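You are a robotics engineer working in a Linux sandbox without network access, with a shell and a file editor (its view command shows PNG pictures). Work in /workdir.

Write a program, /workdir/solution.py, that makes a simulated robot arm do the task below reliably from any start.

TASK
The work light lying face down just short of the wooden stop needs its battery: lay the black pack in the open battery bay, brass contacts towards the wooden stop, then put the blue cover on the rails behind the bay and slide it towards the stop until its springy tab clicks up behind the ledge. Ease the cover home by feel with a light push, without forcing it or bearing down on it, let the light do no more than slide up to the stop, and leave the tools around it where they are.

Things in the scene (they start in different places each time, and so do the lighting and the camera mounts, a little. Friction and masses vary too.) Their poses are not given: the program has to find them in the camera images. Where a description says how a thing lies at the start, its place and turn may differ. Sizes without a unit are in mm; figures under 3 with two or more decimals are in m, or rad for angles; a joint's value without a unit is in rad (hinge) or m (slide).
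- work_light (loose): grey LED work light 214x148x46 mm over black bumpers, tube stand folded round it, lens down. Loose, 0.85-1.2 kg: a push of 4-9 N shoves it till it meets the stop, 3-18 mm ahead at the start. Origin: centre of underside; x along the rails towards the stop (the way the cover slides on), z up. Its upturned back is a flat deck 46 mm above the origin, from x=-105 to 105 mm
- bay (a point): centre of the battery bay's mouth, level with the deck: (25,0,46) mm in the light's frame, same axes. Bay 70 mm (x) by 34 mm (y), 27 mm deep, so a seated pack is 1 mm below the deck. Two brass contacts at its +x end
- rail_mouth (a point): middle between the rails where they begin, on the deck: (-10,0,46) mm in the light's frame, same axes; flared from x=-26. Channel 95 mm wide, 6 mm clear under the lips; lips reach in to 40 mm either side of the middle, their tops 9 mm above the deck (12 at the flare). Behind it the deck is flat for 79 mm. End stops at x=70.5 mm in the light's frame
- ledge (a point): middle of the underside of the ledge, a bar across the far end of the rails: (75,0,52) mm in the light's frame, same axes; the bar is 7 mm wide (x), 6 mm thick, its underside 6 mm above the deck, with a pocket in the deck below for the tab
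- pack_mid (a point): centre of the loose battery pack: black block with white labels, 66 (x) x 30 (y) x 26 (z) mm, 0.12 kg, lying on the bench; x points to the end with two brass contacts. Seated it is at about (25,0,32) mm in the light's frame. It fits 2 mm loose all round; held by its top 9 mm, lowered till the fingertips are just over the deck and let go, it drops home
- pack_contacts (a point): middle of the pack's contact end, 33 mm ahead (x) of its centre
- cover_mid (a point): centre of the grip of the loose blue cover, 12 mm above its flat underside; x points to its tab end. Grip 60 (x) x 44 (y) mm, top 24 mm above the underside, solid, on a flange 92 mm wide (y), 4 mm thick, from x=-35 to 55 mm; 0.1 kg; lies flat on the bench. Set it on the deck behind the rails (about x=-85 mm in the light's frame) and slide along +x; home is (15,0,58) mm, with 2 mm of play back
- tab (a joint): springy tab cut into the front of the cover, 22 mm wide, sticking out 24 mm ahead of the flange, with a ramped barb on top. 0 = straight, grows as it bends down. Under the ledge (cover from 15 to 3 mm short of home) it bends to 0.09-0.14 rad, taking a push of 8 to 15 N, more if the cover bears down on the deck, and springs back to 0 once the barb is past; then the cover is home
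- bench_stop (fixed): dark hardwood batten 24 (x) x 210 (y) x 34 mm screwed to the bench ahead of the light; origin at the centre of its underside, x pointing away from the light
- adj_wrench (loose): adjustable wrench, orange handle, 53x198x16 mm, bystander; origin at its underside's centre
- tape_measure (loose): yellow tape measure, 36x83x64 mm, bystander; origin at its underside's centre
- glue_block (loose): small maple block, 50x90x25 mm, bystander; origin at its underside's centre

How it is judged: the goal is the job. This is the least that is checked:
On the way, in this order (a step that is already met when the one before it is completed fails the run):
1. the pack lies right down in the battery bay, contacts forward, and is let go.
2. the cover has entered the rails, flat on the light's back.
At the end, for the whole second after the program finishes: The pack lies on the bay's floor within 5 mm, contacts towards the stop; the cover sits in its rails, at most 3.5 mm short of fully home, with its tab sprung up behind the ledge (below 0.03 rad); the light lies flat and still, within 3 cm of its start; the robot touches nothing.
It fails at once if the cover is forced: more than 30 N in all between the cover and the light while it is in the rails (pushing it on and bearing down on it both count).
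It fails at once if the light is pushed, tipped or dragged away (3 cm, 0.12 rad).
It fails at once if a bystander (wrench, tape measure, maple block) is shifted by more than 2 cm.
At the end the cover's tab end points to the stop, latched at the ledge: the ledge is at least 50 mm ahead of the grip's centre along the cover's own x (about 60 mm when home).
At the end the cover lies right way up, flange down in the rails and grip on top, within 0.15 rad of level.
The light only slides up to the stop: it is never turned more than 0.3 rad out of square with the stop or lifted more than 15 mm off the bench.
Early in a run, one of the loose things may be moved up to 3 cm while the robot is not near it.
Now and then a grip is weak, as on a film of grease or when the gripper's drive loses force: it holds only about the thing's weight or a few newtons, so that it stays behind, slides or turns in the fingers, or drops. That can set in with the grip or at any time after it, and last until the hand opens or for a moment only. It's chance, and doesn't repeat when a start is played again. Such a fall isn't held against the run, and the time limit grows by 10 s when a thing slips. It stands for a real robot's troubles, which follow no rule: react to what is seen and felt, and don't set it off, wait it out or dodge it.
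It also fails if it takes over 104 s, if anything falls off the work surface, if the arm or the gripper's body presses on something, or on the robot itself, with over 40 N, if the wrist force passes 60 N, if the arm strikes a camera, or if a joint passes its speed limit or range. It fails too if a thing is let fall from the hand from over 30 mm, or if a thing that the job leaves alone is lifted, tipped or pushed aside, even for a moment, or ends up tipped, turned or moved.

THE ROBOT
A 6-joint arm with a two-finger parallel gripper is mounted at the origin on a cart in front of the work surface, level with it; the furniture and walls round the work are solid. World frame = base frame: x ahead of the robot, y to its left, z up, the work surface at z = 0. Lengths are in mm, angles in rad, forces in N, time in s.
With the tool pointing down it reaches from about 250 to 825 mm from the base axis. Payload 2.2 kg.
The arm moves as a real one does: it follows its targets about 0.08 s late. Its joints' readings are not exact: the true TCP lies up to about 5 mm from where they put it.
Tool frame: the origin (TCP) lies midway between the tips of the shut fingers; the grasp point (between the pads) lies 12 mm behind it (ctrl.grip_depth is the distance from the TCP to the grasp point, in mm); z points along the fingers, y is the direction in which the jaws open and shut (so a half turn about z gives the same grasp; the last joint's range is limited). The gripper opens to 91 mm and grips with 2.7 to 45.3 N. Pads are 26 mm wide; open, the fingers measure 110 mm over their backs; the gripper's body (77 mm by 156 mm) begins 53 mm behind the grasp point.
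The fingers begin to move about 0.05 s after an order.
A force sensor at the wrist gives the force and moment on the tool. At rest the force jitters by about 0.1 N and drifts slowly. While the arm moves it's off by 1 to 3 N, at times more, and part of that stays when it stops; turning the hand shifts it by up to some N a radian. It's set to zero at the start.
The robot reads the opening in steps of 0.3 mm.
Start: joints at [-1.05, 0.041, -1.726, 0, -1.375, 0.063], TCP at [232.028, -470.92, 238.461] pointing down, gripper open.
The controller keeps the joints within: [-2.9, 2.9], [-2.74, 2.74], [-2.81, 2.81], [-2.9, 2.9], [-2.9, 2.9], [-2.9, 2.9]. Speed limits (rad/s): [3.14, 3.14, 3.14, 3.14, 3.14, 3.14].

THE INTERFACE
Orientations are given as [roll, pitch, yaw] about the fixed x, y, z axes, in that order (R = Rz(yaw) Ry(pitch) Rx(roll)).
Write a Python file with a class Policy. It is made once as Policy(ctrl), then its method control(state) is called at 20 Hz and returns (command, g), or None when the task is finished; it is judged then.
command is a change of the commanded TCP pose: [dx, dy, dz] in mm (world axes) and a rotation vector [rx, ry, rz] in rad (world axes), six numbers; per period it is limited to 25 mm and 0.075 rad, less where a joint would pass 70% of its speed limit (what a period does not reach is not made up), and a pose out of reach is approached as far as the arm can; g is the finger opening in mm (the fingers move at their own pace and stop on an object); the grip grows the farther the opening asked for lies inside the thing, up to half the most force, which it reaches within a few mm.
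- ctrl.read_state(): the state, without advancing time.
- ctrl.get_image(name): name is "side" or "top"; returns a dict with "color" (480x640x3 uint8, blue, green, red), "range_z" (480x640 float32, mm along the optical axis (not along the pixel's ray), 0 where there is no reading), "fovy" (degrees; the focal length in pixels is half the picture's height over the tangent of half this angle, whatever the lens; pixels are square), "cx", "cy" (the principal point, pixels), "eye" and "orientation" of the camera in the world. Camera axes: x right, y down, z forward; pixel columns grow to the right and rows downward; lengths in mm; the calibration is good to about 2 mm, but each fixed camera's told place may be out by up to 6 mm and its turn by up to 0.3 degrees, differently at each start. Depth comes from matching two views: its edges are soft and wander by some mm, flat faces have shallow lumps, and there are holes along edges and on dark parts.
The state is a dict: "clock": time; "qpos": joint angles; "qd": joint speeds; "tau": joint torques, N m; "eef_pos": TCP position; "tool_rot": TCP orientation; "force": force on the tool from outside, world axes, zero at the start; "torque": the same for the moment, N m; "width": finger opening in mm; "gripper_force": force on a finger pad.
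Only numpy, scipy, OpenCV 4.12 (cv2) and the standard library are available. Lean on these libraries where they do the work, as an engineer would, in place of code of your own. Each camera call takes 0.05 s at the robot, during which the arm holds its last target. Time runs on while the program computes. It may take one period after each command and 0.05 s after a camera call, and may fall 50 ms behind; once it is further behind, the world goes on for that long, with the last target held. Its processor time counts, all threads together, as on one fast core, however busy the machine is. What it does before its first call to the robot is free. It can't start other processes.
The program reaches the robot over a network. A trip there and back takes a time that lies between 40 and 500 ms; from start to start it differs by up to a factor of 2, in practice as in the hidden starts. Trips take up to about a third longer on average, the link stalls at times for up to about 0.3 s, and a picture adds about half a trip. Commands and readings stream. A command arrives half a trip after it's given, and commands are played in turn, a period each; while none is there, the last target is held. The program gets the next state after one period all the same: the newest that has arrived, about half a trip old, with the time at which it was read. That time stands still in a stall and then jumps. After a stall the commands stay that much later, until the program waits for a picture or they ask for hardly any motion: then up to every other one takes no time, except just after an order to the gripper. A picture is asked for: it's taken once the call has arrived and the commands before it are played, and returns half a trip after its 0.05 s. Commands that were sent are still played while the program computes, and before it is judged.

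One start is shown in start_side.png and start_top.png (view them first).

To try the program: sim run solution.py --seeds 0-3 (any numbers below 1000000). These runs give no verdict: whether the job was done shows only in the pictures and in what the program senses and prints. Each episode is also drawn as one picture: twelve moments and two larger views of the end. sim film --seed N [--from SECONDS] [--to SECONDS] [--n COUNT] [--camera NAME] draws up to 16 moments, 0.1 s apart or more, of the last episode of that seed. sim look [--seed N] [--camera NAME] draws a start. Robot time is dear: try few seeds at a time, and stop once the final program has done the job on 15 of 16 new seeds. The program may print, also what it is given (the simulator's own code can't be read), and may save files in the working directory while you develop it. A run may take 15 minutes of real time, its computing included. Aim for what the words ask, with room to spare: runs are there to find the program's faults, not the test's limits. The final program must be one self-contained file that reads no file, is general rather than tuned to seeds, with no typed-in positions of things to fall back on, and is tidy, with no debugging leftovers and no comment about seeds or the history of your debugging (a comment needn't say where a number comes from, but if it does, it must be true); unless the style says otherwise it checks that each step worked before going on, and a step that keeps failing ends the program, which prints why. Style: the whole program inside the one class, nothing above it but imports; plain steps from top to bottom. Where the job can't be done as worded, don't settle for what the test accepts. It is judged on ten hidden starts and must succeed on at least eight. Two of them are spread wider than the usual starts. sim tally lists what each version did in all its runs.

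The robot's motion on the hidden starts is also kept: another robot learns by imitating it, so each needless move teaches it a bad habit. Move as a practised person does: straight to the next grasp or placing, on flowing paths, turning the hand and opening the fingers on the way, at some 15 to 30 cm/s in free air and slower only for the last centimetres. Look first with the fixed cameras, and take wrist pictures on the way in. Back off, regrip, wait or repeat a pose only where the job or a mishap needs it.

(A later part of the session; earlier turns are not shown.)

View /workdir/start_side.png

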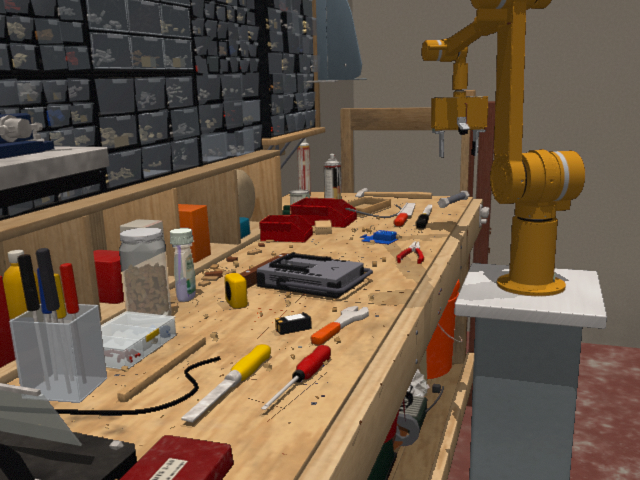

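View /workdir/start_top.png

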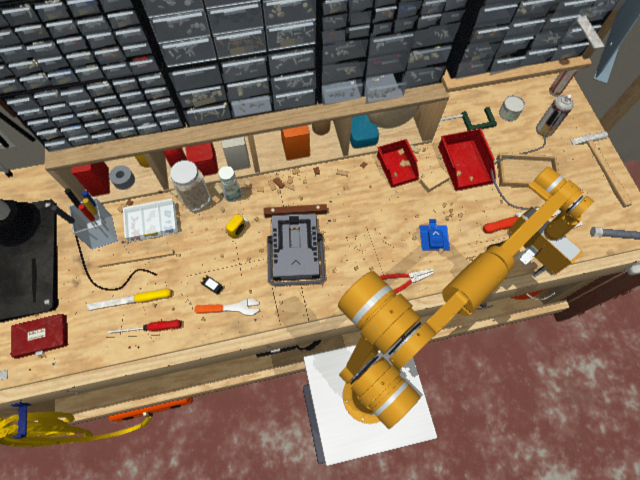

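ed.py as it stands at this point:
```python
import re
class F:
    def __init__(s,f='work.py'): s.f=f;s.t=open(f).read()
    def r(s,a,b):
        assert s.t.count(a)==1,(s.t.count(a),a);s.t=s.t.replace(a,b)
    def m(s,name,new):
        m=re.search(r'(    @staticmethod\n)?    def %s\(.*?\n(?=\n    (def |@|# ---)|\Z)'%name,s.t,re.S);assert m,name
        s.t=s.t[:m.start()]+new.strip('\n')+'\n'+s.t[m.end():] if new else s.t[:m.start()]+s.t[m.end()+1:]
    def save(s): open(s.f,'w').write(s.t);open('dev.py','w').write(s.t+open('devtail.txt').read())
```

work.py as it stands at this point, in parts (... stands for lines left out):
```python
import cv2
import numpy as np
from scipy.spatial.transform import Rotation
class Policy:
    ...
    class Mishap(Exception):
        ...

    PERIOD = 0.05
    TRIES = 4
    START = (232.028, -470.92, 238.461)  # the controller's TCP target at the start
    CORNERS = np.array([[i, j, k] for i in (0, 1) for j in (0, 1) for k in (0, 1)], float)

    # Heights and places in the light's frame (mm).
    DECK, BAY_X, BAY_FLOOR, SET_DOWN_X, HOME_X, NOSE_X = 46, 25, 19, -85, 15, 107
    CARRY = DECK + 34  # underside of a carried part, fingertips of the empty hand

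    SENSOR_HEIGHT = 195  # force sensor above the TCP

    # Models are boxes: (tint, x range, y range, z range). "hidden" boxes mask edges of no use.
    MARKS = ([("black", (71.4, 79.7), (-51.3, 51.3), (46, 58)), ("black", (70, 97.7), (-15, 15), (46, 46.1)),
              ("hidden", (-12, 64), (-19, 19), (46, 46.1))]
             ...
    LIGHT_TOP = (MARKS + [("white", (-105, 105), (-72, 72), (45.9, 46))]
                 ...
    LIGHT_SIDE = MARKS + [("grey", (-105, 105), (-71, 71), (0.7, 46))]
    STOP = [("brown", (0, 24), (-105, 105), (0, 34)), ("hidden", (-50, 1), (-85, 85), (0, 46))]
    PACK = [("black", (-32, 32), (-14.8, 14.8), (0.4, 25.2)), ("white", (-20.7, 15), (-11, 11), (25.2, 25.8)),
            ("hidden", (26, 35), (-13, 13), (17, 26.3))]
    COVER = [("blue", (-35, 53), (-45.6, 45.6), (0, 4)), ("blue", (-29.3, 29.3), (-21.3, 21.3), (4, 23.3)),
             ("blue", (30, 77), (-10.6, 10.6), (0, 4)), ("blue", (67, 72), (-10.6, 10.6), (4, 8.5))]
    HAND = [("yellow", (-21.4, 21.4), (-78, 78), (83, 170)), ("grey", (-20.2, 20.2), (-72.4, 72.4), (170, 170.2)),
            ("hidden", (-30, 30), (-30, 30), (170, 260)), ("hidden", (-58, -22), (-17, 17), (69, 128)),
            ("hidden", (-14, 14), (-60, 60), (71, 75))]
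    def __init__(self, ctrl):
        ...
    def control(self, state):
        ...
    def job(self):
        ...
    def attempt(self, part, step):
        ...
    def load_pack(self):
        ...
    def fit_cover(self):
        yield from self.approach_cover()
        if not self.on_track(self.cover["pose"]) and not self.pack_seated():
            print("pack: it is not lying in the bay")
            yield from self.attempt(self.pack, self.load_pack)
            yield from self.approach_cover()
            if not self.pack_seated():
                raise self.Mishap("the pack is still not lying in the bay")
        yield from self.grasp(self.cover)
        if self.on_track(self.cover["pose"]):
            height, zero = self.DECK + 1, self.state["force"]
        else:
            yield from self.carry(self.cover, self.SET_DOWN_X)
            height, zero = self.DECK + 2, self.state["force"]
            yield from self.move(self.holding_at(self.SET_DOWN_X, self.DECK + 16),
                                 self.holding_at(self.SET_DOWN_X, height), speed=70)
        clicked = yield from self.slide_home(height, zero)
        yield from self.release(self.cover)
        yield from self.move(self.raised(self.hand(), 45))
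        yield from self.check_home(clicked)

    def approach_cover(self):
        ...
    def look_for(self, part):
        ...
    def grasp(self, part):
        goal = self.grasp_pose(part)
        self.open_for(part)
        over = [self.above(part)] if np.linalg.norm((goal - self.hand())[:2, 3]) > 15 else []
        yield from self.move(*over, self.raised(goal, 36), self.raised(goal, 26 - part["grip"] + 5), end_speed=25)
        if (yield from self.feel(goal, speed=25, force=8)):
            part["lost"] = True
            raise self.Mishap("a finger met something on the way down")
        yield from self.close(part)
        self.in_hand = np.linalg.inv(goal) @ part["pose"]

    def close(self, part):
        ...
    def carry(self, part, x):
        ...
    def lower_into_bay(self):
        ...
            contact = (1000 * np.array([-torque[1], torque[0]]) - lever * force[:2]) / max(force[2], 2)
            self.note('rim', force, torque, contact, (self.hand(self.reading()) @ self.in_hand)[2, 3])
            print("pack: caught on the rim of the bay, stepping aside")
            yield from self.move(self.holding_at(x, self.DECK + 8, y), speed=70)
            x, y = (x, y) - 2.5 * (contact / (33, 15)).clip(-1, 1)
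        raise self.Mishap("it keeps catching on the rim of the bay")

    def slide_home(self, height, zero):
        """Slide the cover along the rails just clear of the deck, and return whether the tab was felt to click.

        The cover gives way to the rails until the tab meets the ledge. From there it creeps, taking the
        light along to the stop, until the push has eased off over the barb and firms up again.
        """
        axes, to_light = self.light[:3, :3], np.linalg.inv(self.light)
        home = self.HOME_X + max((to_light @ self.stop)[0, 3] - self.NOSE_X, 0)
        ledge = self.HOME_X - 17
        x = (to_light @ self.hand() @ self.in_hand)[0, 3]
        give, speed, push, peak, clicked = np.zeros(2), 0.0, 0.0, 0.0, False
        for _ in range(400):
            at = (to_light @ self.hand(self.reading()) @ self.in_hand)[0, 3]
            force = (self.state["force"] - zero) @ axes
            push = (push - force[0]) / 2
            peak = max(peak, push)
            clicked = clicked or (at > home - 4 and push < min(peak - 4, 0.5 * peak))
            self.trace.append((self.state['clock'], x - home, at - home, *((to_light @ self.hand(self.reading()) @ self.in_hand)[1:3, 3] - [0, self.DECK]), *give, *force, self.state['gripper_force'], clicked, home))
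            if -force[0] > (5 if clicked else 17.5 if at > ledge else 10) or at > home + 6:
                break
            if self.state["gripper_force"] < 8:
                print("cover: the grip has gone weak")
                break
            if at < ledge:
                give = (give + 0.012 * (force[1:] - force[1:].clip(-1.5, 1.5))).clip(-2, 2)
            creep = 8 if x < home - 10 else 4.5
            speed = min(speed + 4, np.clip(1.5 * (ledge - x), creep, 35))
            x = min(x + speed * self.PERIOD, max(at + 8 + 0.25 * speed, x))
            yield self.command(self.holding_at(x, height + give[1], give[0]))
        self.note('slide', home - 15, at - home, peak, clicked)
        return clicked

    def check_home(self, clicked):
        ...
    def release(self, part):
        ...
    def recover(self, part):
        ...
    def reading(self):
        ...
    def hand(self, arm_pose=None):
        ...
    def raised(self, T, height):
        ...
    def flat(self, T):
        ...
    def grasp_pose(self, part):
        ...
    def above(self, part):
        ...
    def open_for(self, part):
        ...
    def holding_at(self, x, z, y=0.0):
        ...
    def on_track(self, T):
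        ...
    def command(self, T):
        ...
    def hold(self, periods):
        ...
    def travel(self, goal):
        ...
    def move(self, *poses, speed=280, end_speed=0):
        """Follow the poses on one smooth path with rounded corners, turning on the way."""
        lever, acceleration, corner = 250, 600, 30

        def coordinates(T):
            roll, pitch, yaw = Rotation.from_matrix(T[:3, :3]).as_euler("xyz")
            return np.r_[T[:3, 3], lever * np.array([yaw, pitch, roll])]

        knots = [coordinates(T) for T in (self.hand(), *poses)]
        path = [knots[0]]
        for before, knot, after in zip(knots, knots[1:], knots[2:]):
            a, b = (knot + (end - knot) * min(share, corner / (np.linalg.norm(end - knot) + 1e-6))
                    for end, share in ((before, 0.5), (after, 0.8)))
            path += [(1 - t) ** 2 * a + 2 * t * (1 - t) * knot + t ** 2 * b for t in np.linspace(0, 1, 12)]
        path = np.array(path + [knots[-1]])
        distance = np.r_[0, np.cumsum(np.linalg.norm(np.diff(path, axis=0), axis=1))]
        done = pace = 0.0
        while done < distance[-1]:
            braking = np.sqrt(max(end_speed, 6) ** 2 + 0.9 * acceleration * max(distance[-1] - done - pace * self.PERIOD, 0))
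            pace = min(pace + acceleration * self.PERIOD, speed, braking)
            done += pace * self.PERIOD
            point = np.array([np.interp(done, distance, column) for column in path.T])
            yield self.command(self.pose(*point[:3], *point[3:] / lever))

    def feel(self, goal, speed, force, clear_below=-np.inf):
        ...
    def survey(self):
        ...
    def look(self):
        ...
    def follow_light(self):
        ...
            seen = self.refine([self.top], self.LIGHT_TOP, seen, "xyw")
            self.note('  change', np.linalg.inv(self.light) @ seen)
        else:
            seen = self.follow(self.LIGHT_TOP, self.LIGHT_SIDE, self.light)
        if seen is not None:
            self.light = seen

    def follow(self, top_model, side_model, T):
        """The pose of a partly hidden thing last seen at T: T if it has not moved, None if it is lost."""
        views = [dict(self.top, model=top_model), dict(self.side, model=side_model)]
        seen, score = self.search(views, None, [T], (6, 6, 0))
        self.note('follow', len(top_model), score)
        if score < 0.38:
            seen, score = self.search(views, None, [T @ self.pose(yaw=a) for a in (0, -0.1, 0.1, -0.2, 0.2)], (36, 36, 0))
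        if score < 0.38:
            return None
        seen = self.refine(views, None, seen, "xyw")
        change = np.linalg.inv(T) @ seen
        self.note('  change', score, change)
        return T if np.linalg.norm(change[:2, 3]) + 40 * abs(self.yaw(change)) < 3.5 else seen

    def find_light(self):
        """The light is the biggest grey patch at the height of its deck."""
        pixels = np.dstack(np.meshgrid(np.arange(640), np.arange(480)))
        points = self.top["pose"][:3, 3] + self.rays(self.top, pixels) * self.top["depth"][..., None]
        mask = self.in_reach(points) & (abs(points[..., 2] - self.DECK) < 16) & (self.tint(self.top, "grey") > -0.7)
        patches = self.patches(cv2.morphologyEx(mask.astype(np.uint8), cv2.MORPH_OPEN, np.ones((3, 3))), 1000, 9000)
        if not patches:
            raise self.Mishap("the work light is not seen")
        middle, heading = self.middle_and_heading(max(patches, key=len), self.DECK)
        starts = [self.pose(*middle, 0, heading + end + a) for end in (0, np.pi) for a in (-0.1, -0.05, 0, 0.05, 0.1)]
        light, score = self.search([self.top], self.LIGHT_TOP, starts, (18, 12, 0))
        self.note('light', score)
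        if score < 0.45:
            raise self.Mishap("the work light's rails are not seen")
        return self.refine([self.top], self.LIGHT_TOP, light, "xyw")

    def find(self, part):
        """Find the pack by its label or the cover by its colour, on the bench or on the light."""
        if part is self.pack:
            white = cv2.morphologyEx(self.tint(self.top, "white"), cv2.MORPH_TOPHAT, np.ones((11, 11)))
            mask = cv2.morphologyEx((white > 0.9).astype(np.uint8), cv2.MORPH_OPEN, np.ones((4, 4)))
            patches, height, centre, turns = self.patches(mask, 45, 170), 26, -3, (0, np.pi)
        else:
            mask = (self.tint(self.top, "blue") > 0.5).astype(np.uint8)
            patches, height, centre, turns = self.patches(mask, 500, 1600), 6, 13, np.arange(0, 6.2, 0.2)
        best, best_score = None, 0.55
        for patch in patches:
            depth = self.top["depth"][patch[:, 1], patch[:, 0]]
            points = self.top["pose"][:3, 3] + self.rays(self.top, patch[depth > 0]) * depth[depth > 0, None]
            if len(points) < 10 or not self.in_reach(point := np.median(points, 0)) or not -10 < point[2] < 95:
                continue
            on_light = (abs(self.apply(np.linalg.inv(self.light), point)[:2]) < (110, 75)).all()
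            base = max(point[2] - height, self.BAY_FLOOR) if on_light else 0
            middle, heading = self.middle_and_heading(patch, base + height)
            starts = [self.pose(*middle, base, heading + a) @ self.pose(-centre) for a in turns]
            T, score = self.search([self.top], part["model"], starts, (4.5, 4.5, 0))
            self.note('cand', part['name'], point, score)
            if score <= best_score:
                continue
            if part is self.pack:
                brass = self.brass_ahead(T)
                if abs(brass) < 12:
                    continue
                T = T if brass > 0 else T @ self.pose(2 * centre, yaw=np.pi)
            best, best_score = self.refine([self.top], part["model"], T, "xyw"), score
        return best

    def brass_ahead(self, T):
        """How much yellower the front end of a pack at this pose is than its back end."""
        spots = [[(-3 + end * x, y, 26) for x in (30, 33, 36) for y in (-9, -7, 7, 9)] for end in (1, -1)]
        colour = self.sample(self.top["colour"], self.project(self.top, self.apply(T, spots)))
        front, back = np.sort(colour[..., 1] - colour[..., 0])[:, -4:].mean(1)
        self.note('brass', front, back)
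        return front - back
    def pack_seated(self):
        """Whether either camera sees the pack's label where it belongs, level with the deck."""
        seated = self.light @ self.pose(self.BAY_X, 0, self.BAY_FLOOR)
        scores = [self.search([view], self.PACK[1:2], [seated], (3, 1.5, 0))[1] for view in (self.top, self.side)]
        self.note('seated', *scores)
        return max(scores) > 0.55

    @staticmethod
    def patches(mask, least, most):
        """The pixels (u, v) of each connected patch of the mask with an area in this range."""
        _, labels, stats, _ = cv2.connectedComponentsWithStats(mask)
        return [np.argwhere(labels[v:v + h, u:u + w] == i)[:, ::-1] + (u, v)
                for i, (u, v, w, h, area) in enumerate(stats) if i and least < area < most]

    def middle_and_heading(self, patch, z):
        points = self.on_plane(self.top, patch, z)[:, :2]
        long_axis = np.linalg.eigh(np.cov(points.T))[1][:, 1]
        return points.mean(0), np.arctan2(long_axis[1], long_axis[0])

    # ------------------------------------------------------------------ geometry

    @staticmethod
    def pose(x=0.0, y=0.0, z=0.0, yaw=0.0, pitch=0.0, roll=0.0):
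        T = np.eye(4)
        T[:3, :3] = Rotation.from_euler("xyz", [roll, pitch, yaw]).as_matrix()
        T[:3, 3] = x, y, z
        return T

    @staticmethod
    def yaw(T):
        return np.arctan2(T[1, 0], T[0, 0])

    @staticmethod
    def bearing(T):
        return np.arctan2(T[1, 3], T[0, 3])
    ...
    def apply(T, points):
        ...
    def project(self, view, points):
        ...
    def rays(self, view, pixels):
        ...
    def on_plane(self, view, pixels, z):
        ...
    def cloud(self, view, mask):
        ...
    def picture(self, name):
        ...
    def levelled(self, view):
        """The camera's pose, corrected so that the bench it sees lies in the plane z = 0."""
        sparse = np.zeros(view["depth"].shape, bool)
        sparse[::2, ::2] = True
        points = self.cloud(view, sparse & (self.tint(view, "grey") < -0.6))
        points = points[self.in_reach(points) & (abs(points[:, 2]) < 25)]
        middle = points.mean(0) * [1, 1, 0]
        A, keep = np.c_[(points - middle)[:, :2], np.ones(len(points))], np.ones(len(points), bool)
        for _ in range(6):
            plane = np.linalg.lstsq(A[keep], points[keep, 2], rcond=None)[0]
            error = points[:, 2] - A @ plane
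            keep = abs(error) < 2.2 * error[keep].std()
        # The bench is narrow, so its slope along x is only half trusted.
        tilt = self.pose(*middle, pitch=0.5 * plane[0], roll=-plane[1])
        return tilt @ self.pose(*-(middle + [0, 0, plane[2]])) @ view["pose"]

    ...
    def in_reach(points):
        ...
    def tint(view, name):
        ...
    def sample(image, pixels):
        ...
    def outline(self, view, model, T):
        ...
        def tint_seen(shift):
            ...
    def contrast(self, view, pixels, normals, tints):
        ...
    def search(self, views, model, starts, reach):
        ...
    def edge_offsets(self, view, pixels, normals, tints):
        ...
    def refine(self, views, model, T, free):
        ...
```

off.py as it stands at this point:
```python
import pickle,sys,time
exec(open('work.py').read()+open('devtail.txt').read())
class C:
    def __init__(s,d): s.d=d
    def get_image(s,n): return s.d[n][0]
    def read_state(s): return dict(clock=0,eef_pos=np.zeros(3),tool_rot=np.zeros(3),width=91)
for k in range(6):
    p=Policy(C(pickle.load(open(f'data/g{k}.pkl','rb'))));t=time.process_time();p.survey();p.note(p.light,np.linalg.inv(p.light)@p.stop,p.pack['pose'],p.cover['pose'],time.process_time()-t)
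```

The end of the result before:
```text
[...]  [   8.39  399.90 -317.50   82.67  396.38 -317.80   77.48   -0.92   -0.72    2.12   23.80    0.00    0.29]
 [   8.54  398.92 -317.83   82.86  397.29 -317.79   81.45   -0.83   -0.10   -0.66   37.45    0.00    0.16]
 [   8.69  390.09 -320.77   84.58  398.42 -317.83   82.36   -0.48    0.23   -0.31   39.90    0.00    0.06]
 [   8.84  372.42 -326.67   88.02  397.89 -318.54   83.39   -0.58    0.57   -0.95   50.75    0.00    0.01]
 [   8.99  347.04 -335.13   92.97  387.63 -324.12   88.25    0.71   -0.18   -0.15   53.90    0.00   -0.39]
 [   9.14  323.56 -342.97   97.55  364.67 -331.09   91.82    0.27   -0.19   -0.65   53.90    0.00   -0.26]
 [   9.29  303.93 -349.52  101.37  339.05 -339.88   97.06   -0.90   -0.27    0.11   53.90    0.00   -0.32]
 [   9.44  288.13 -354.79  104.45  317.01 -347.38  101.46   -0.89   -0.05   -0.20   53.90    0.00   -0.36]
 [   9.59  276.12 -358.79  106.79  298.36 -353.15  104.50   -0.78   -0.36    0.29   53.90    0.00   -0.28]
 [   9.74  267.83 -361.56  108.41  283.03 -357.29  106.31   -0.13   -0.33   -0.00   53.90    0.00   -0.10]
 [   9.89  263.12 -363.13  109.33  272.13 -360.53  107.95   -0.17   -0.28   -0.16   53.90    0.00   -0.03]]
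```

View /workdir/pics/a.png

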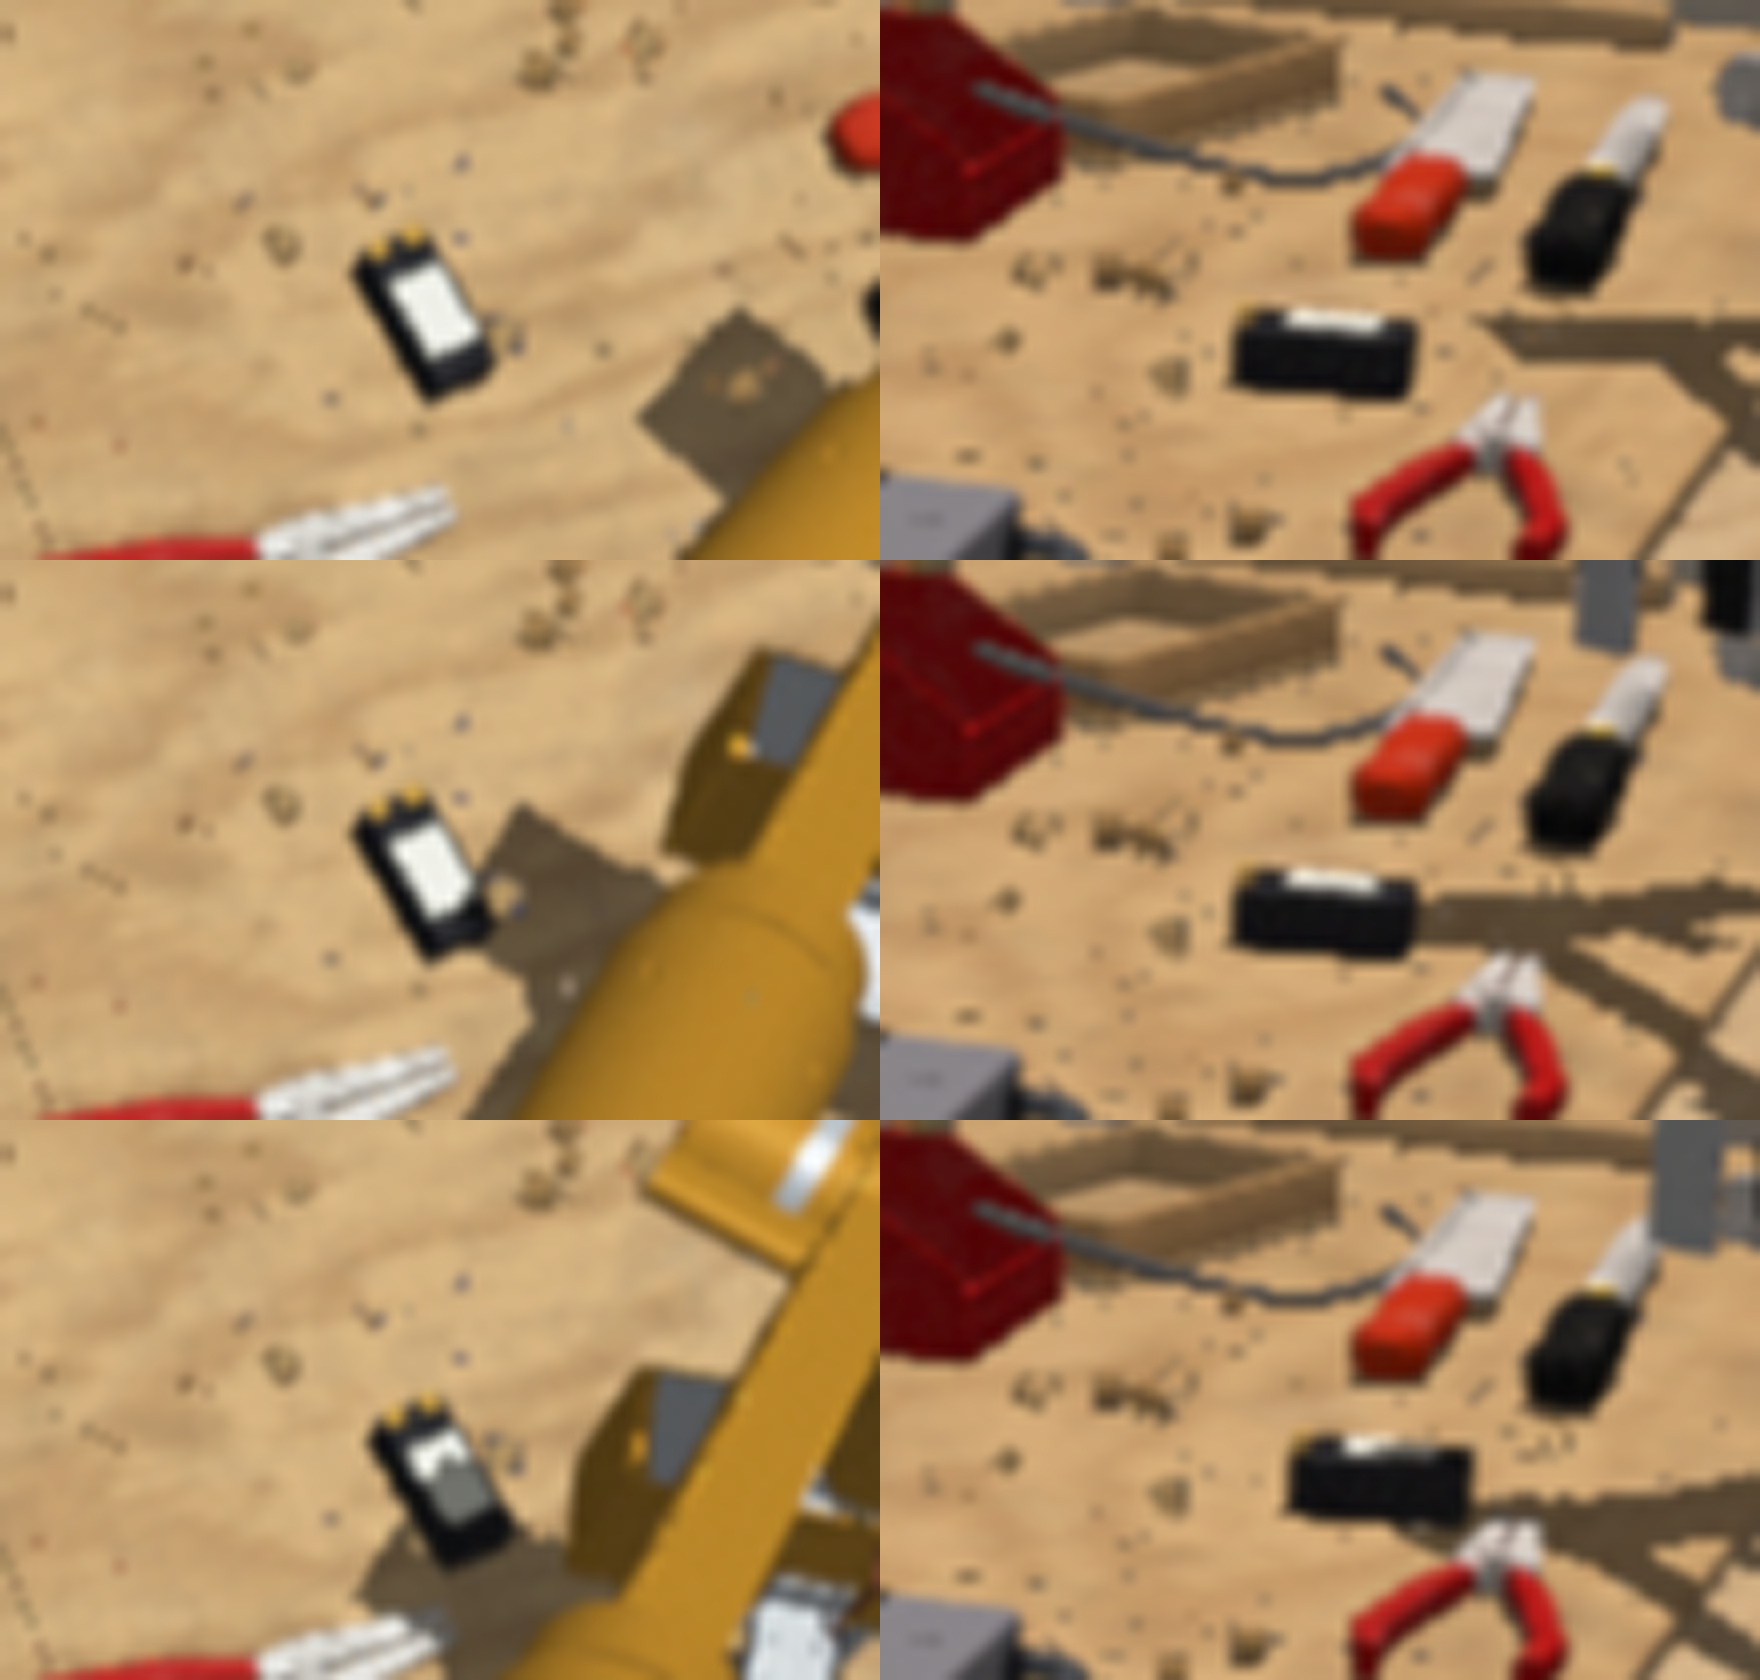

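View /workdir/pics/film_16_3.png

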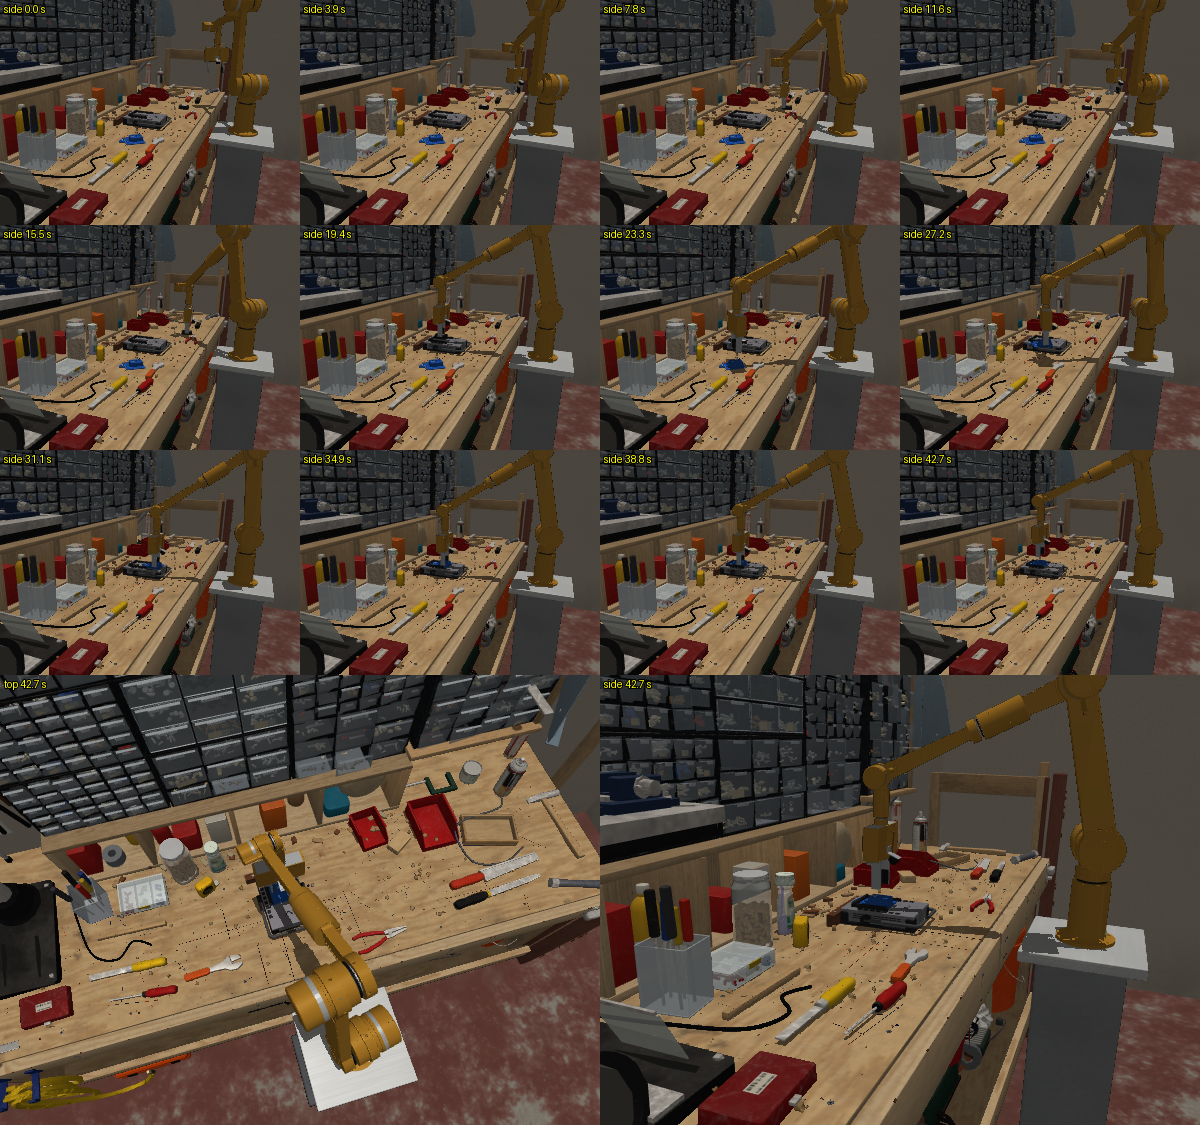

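```bash
cd /workdir; cat > e3.py <<'E'
from ed import F
f=F()
f.r("DECK, BAY_X, BAY_FLOOR, SET_DOWN_X, HOME_X, NOSE_X = 46, 25, 19, -85, 15, 107","DECK, BAY_X, BAY_FLOOR, HOME_X, NOSE_X = 46, 25, 19, 15, 106.5")
f.r('''            yield from self.carry(self.cover, self.SET_DOWN_X)
            height, zero = self.DECK + 2, self.state["force"]
            yield from self.move(self.holding_at(self.SET_DOWN_X, self.DECK + 16),
                                 self.holding_at(self.SET_DOWN_X, height), speed=70)
        clicked = yield from self.slide_home(height, zero)
''','''            yield from self.carry(self.cover, -112)
            height, zero, speed = self.DECK + 1.9, self.state["force"], 25
            # Gliding in, rather than dropping straight down, keeps the elbow from reversing just over the deck.
            yield from self.move(self.holding_at(-99, height + 3), self.holding_at(-82, height),
                                 speed=60, end_speed=speed)
        clicked = yield from self.slide_home(height, zero, speed)
''')
f.r('height, zero = self.DECK + 1, self.state["force"]','height, zero, speed = self.DECK + 1, self.state["force"], 0')
f.r("def slide_home(self, height, zero):","def slide_home(self, height, zero, speed):")
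f.r("give, speed, push, peak, clicked = np.zeros(2), 0.0, 0.0, 0.0, False","give, push, peak, clicked = np.zeros(2), 0.0, 0.0, False")
f.r('''            peak = max(peak, push)
            clicked = clicked or (at > home - 4 and push < min(peak - 4, 0.5 * peak))
''','''            if at > ledge and not clicked:
                peak = max(peak, push)
                clicked = at > self.HOME_X - 6 and push < min(peak - 2.5, 0.45 * peak)
            enough = max(5, 0.8 * peak) if clicked and at > home - 3 else 17.5 if at > ledge else 10
''')
f.r("if -force[0] > (5 if clicked else 17.5 if at > ledge else 10) or at > home + 6:","if -force[0] > enough or at > home + 7:")
f.r('''            if self.state["gripper_force"] < 8:
                print("cover: the grip has gone weak")
''','''            if self.state["gripper_force"] < 8 or self.state["width"] < self.cover["width"] - 3:
                print("cover: the grip has gone weak")
''')
f.r("(give + 0.012 * (force[1:] - force[1:].clip(-1.5, 1.5))).clip(-2, 2)","(give + 0.008 * (force[1:] - force[1:].clip(-1.5, 1.5))).clip((-2, -1.2), (2, 1.2))")
f.r('''            a, b = (knot + (end - knot) * min(share, corner / (np.linalg.norm(end - knot) + 1e-6))
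                    for end, share in ((before, 0.5), (after, 0.8)))
''','''            a, b = (knot + (end - knot) * min(0.5, corner / (np.linalg.norm(end - knot) + 1e-6))
                    for end in (before, after))
''')
f.r('''        yield from self.move(*over, self.raised(goal, 36), self.raised(goal, 26 - part["grip"] + 5), end_speed=25)
        if (yield from self.feel(goal, speed=25, force=8)):''','''        if not over and self.hand()[2, 3] > goal[2, 3] + 50:
            over = [self.raised(goal, 40)]
        yield from self.move(*over, self.raised(goal, 32 - part["grip"]), end_speed=30)
        if (yield from self.feel(goal, speed=30, force=8)):''')
f.m('follow','''
    def follow(self, top_model, side_model, T):
        """The pose of a partly hidden thing last seen at T: T if it has not moved, None if it is lost."""
        views = [dict(self.top, model=top_model), dict(self.side, model=side_model)]
        seen, score = self.search(views, None, [T], (36, 36, 0))
        self.note('follow', len(top_model), score)
        if np.linalg.norm((seen - T)[:3, 3]) > 5:
            starts = [T @ self.pose(yaw=a) for a in (0, -0.1, 0.1, -0.2, 0.2)]
            seen, score = self.search(views, None, starts, (36, 36, 0))
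            score -= 0.1
        if score < 0.3:
            return None
        seen = self.refine(views, None, seen, "xyw")
        change = np.linalg.inv(T) @ seen
        self.note('  change', score, change)
        return T if np.linalg.norm(change[:2, 3]) + 40 * abs(self.yaw(change)) < 3.5 else seen
''')
f.m('find','''
    def find(self, part):
        """Find the pack by its label or the cover by its colour, on the bench or on the light."""
        if part is self.pack:
            white = cv2.morphologyEx(self.tint(self.top, "white"), cv2.MORPH_TOPHAT, np.ones((13, 13)))
            plain = self.tint(self.top, "grey") > -0.7
            patches = [p for least in (0.6, 1.1) for p in self.patches(plain & (white > least), 4, 40, 170)]
            height, centre, turns = 26, -3, (0, np.pi)
        else:
            patches = self.patches(self.tint(self.top, "blue") > 0.5, 1, 500, 1600)
            height, centre, turns = 6, 13, np.arange(0, 6.2, 0.2)
        best, best_score = None, 0.5
        for patch in patches:
            points = self.cloud(self.top, patch)
            if len(points) < 10:
                continue
            point = np.median(points, 0)
            if not (self.in_reach(point) and height - 12 < point[2] < 95):
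                continue
            on_light = (abs(self.apply(np.linalg.inv(self.light), point)[:2]) < (110, 75)).all()
            base = max(point[2] - height, self.BAY_FLOOR) if on_light else 0
            middle, heading = self.middle_and_heading(patch, base + height)
            starts = [self.pose(*middle, base, heading + a) @ self.pose(-centre) for a in turns]
            if part is self.pack:
                starts = [T for T in [max(starts, key=self.brass)] if self.brass(T) > 0.75]
            if not starts:
                continue
            T, score = self.search([self.top], part["model"], starts, (4.5, 4.5, 0))
            self.note('cand', part['name'], point, score, self.brass(starts[0]), self.brass(starts[0]@self.pose(-6,yaw=np.pi)))
            if score > best_score:
                best, best_score = self.refine([self.top], part["model"], T, "xyw"), score
        return best
''')
f.m('brass_ahead','''
    def brass(self, T):
        """How yellow the top picture is where the contacts of a pack at this pose would be."""
        spots = [[(x, y * side, 26) for x in range(26, 38, 2) for y in range(2, 15, 2)] for side in (1, -1)]
        yellow = self.sample(self.tint(self.top, "yellow"), self.project(self.top, self.apply(T, spots)))
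        return yellow.max(1).mean()
''')
f.m('patches','''
    @staticmethod
    def patches(mask, thinnest, least, most):
        """The pixels (u, v) of each patch of the mask that is thick enough and has an area in this range."""
        mask = cv2.morphologyEx(mask.astype(np.uint8), cv2.MORPH_OPEN, np.ones((thinnest, thinnest)))
        _, labels, stats, _ = cv2.connectedComponentsWithStats(mask)
        return [np.argwhere(labels[v:v + h, u:u + w] == i)[:, ::-1] + (u, v)
                for i, (u, v, w, h, area) in enumerate(stats) if i and least < area < most]
''')
f.r("self.patches(plain & (white > least), 4, 40, 170)","self.patches(plain & (white > least), 3, 40, 170)")
f.r("self.patches(cv2.morphologyEx(mask.astype(np.uint8), cv2.MORPH_OPEN, np.ones((3, 3))), 1000, 9000)","self.patches(mask, 3, 1000, 9000)")
f.m('cloud','''
    def cloud(self, view, pixels):
        """The points seen at those of the pixels (u, v) that have a depth reading."""
        depth = view["depth"][pixels[:, 1], pixels[:, 0]]
        return view["pose"][:3, 3] + self.rays(view, pixels[depth > 0]) * depth[depth > 0, None]
''')
f.r('''        sparse = np.zeros(view["depth"].shape, bool)
        sparse[::2, ::2] = True
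        points = self.cloud(view, sparse & (self.tint(view, "grey") < -0.6))
''','''        points = self.cloud(view, 2 * np.argwhere(self.tint(view, "grey")[::2, ::2] < -0.6)[:, ::-1])
''')
f.save()
E
python3 e3.py; cat > off2.py <<'E'
import pickle,sys,time,glob
exec(open('work.py').read()+open('devtail.txt').read())
for fn in sorted(glob.glob('data/r*.pkl')):
    log,pics,tr=pickle.load(open(fn,'rb'));print(fn)
    class C:
        i=0
        def get_image(s,n): s.i+=1;return pics[s.i-1][1]
        def read_state(s): return pics[max(s.i-1,0)][2]
    p=Policy(C());p.survey()
    for k in range(1,len(pics)//2):
        p.top=p.picture('top');p.side=p.picture('side');st=pics[2*k][2]
        if abs(st['width']-54)<1.5 and st['eef_pos'][2]>100: p.note(' look',k,p.find(p.pack))
E
python3 off2.py
```

```text
data/r59908.pkl
0.1 light 0.93
0.1 stop 0.55
0.1 side 0.55 [12.27 -2.83 -3.64]
0.1 cand pack [ 436.46 -650.38   14.06] 0.23 0.93 0.91
0.1 cand pack [423.78 311.14  20.47] 0.85 1.16 0.55
0.1 cand pack [422.02 310.28  20.87] 0.81 1.16 0.55
0.1 cand cover [ 466.53 -179.72    7.64] 0.96 -0.73 0.44
0.1 cand pack [611.08 119.68  41.27] 0.15 1.61 -0.0
0.1 cand pack [ 348.8  -660.92   15.41] 0.21 2.42 0.36
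0.1 cand pack [415.82 327.35  18.7 ] 0.86 1.16 0.55
0.1 cand pack [414.4  326.36  18.66] 0.73 1.14 0.56
0.1  look 1 [415.48 327.02   0.     0.     0.     4.98]
0.1 cand pack [ 349.7  -659.99   14.61] 0.2 2.42 0.35
0.1  look 5 None
data/r60576.pkl
0.2 light 0.86
0.2 stop 0.53
0.2 side 0.9 [-0.3  -0.01 -2.71]
0.2 cand pack [ 396.25 -322.96   23.3 ] 0.81 1.03 0.48
0.2 cand cover [465.27 346.22   4.31] 0.92 -0.49 0.23
0.2 cand pack [ 395.32 -322.44   23.9 ] 0.73 1.03 0.46
0.2 cand pack [ 395.85 -323.05   24.41] 0.75 1.04 0.46
0.2  look 1 [ 398.49 -323.6     0.      0.      0.     12.2 ]
0.2 cand pack [ 397.29 -323.02   23.51] 0.81 1.04 0.48
0.2  look 2 [ 398.51 -323.67    0.      0.      0.     12.94]
0.2  look 3 None
0.2 cand pack [ 375.94 -322.11   24.15] 0.8 1.03 0.48
0.2  look 4 [ 377.04 -322.76    0.      0.      0.     14.48]
0.2 cand pack [484.29  73.16  49.25] 0.22 0.79 -0.3
0.2  look 8 None
data/r61875.pkl
0.1 light 0.88
0.1 stop 0.51
0.1 side 0.77 [-1.19  0.29 -0.52]
0.1 cand pack [ 446.02 -654.39   14.16] 0.2 0.83 0.73
0.1 cand pack [ 427.1  -294.48   26.81] 0.87 1.03 0.47
0.1 cand pack [ 426.66 -294.93   27.5 ] 0.85 1.04 0.47
0.1 cand cover [518.96 303.49   6.34] 0.95 -0.9 0.42
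0.1 cand pack [ 428.17 -295.52   26.22] 0.87 1.05 0.48
0.1 cand pack [ 427.6  -296.34   26.12] 0.81 1.05 0.47
0.1  look 1 [ 429.68 -298.94    0.      0.      0.    -44.14]
0.1  look 5 None
data/r62098.pkl
0.2 light 0.92
0.2 stop 0.45
0.2 side 0.79 [-2.09 -0.47  0.74]
0.2 cand pack [479.63 403.55  23.04] 0.81 1.06 0.53
0.2 cand pack [477.43 405.65  23.71] 0.81 1.08 0.53
0.2 cand cover [ 490.1  -182.52    5.14] 0.97 -0.72 0.22
data/r75826.pkl
0.1 light 0.87
0.1 stop 0.55
0.1 side 0.8 [ 8.23 -1.87 -3.07]
0.1 cand pack [ 483.24 -202.67   24.57] 0.88 1.11 0.55
0.1 cand pack [ 482.21 -202.32   24.66] 0.89 1.13 0.56
0.1 cand cover [423.31 421.15   6.28] 1.0 -0.68 0.47
0.1 cand pack [ 362.07 -658.19   16.06] 0.21 2.38 0.38
0.1 cand pack [ 482.26 -201.75   27.68] 0.89 1.1 0.53
0.1 cand pack [ 481.07 -202.19   28.26] 0.89 1.11 0.53
0.1  look 1 [ 485.45 -204.5     0.      0.      0.     -3.7 ]
data/r85489.pkl
0.1 light 0.87
0.1 stop 0.48
0.1 side 0.77 [ 4.66 -0.61 -2.61]
0.1 cand pack [ 419.99 -189.63   24.89] 0.8 1.18 0.55
0.1 cand pack [ 420.57 -189.85   24.68] 0.82 1.17 0.54
0.1 cand cover [482.32 427.45   6.46] 0.97 -0.78 0.38
0.1 cand pack [ 355.72 -668.72   14.49] 0.19 2.08 0.46
0.1 cand pack [ 437.55 -202.71   25.34] 0.82 1.17 0.56
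0.1 cand pack [ 437.62 -202.45   25.63] 0.85 1.16 0.54
0.1  look 1 [ 440.54 -204.31    0.      0.      0.    -39.66]
0.1  look 5 None
```

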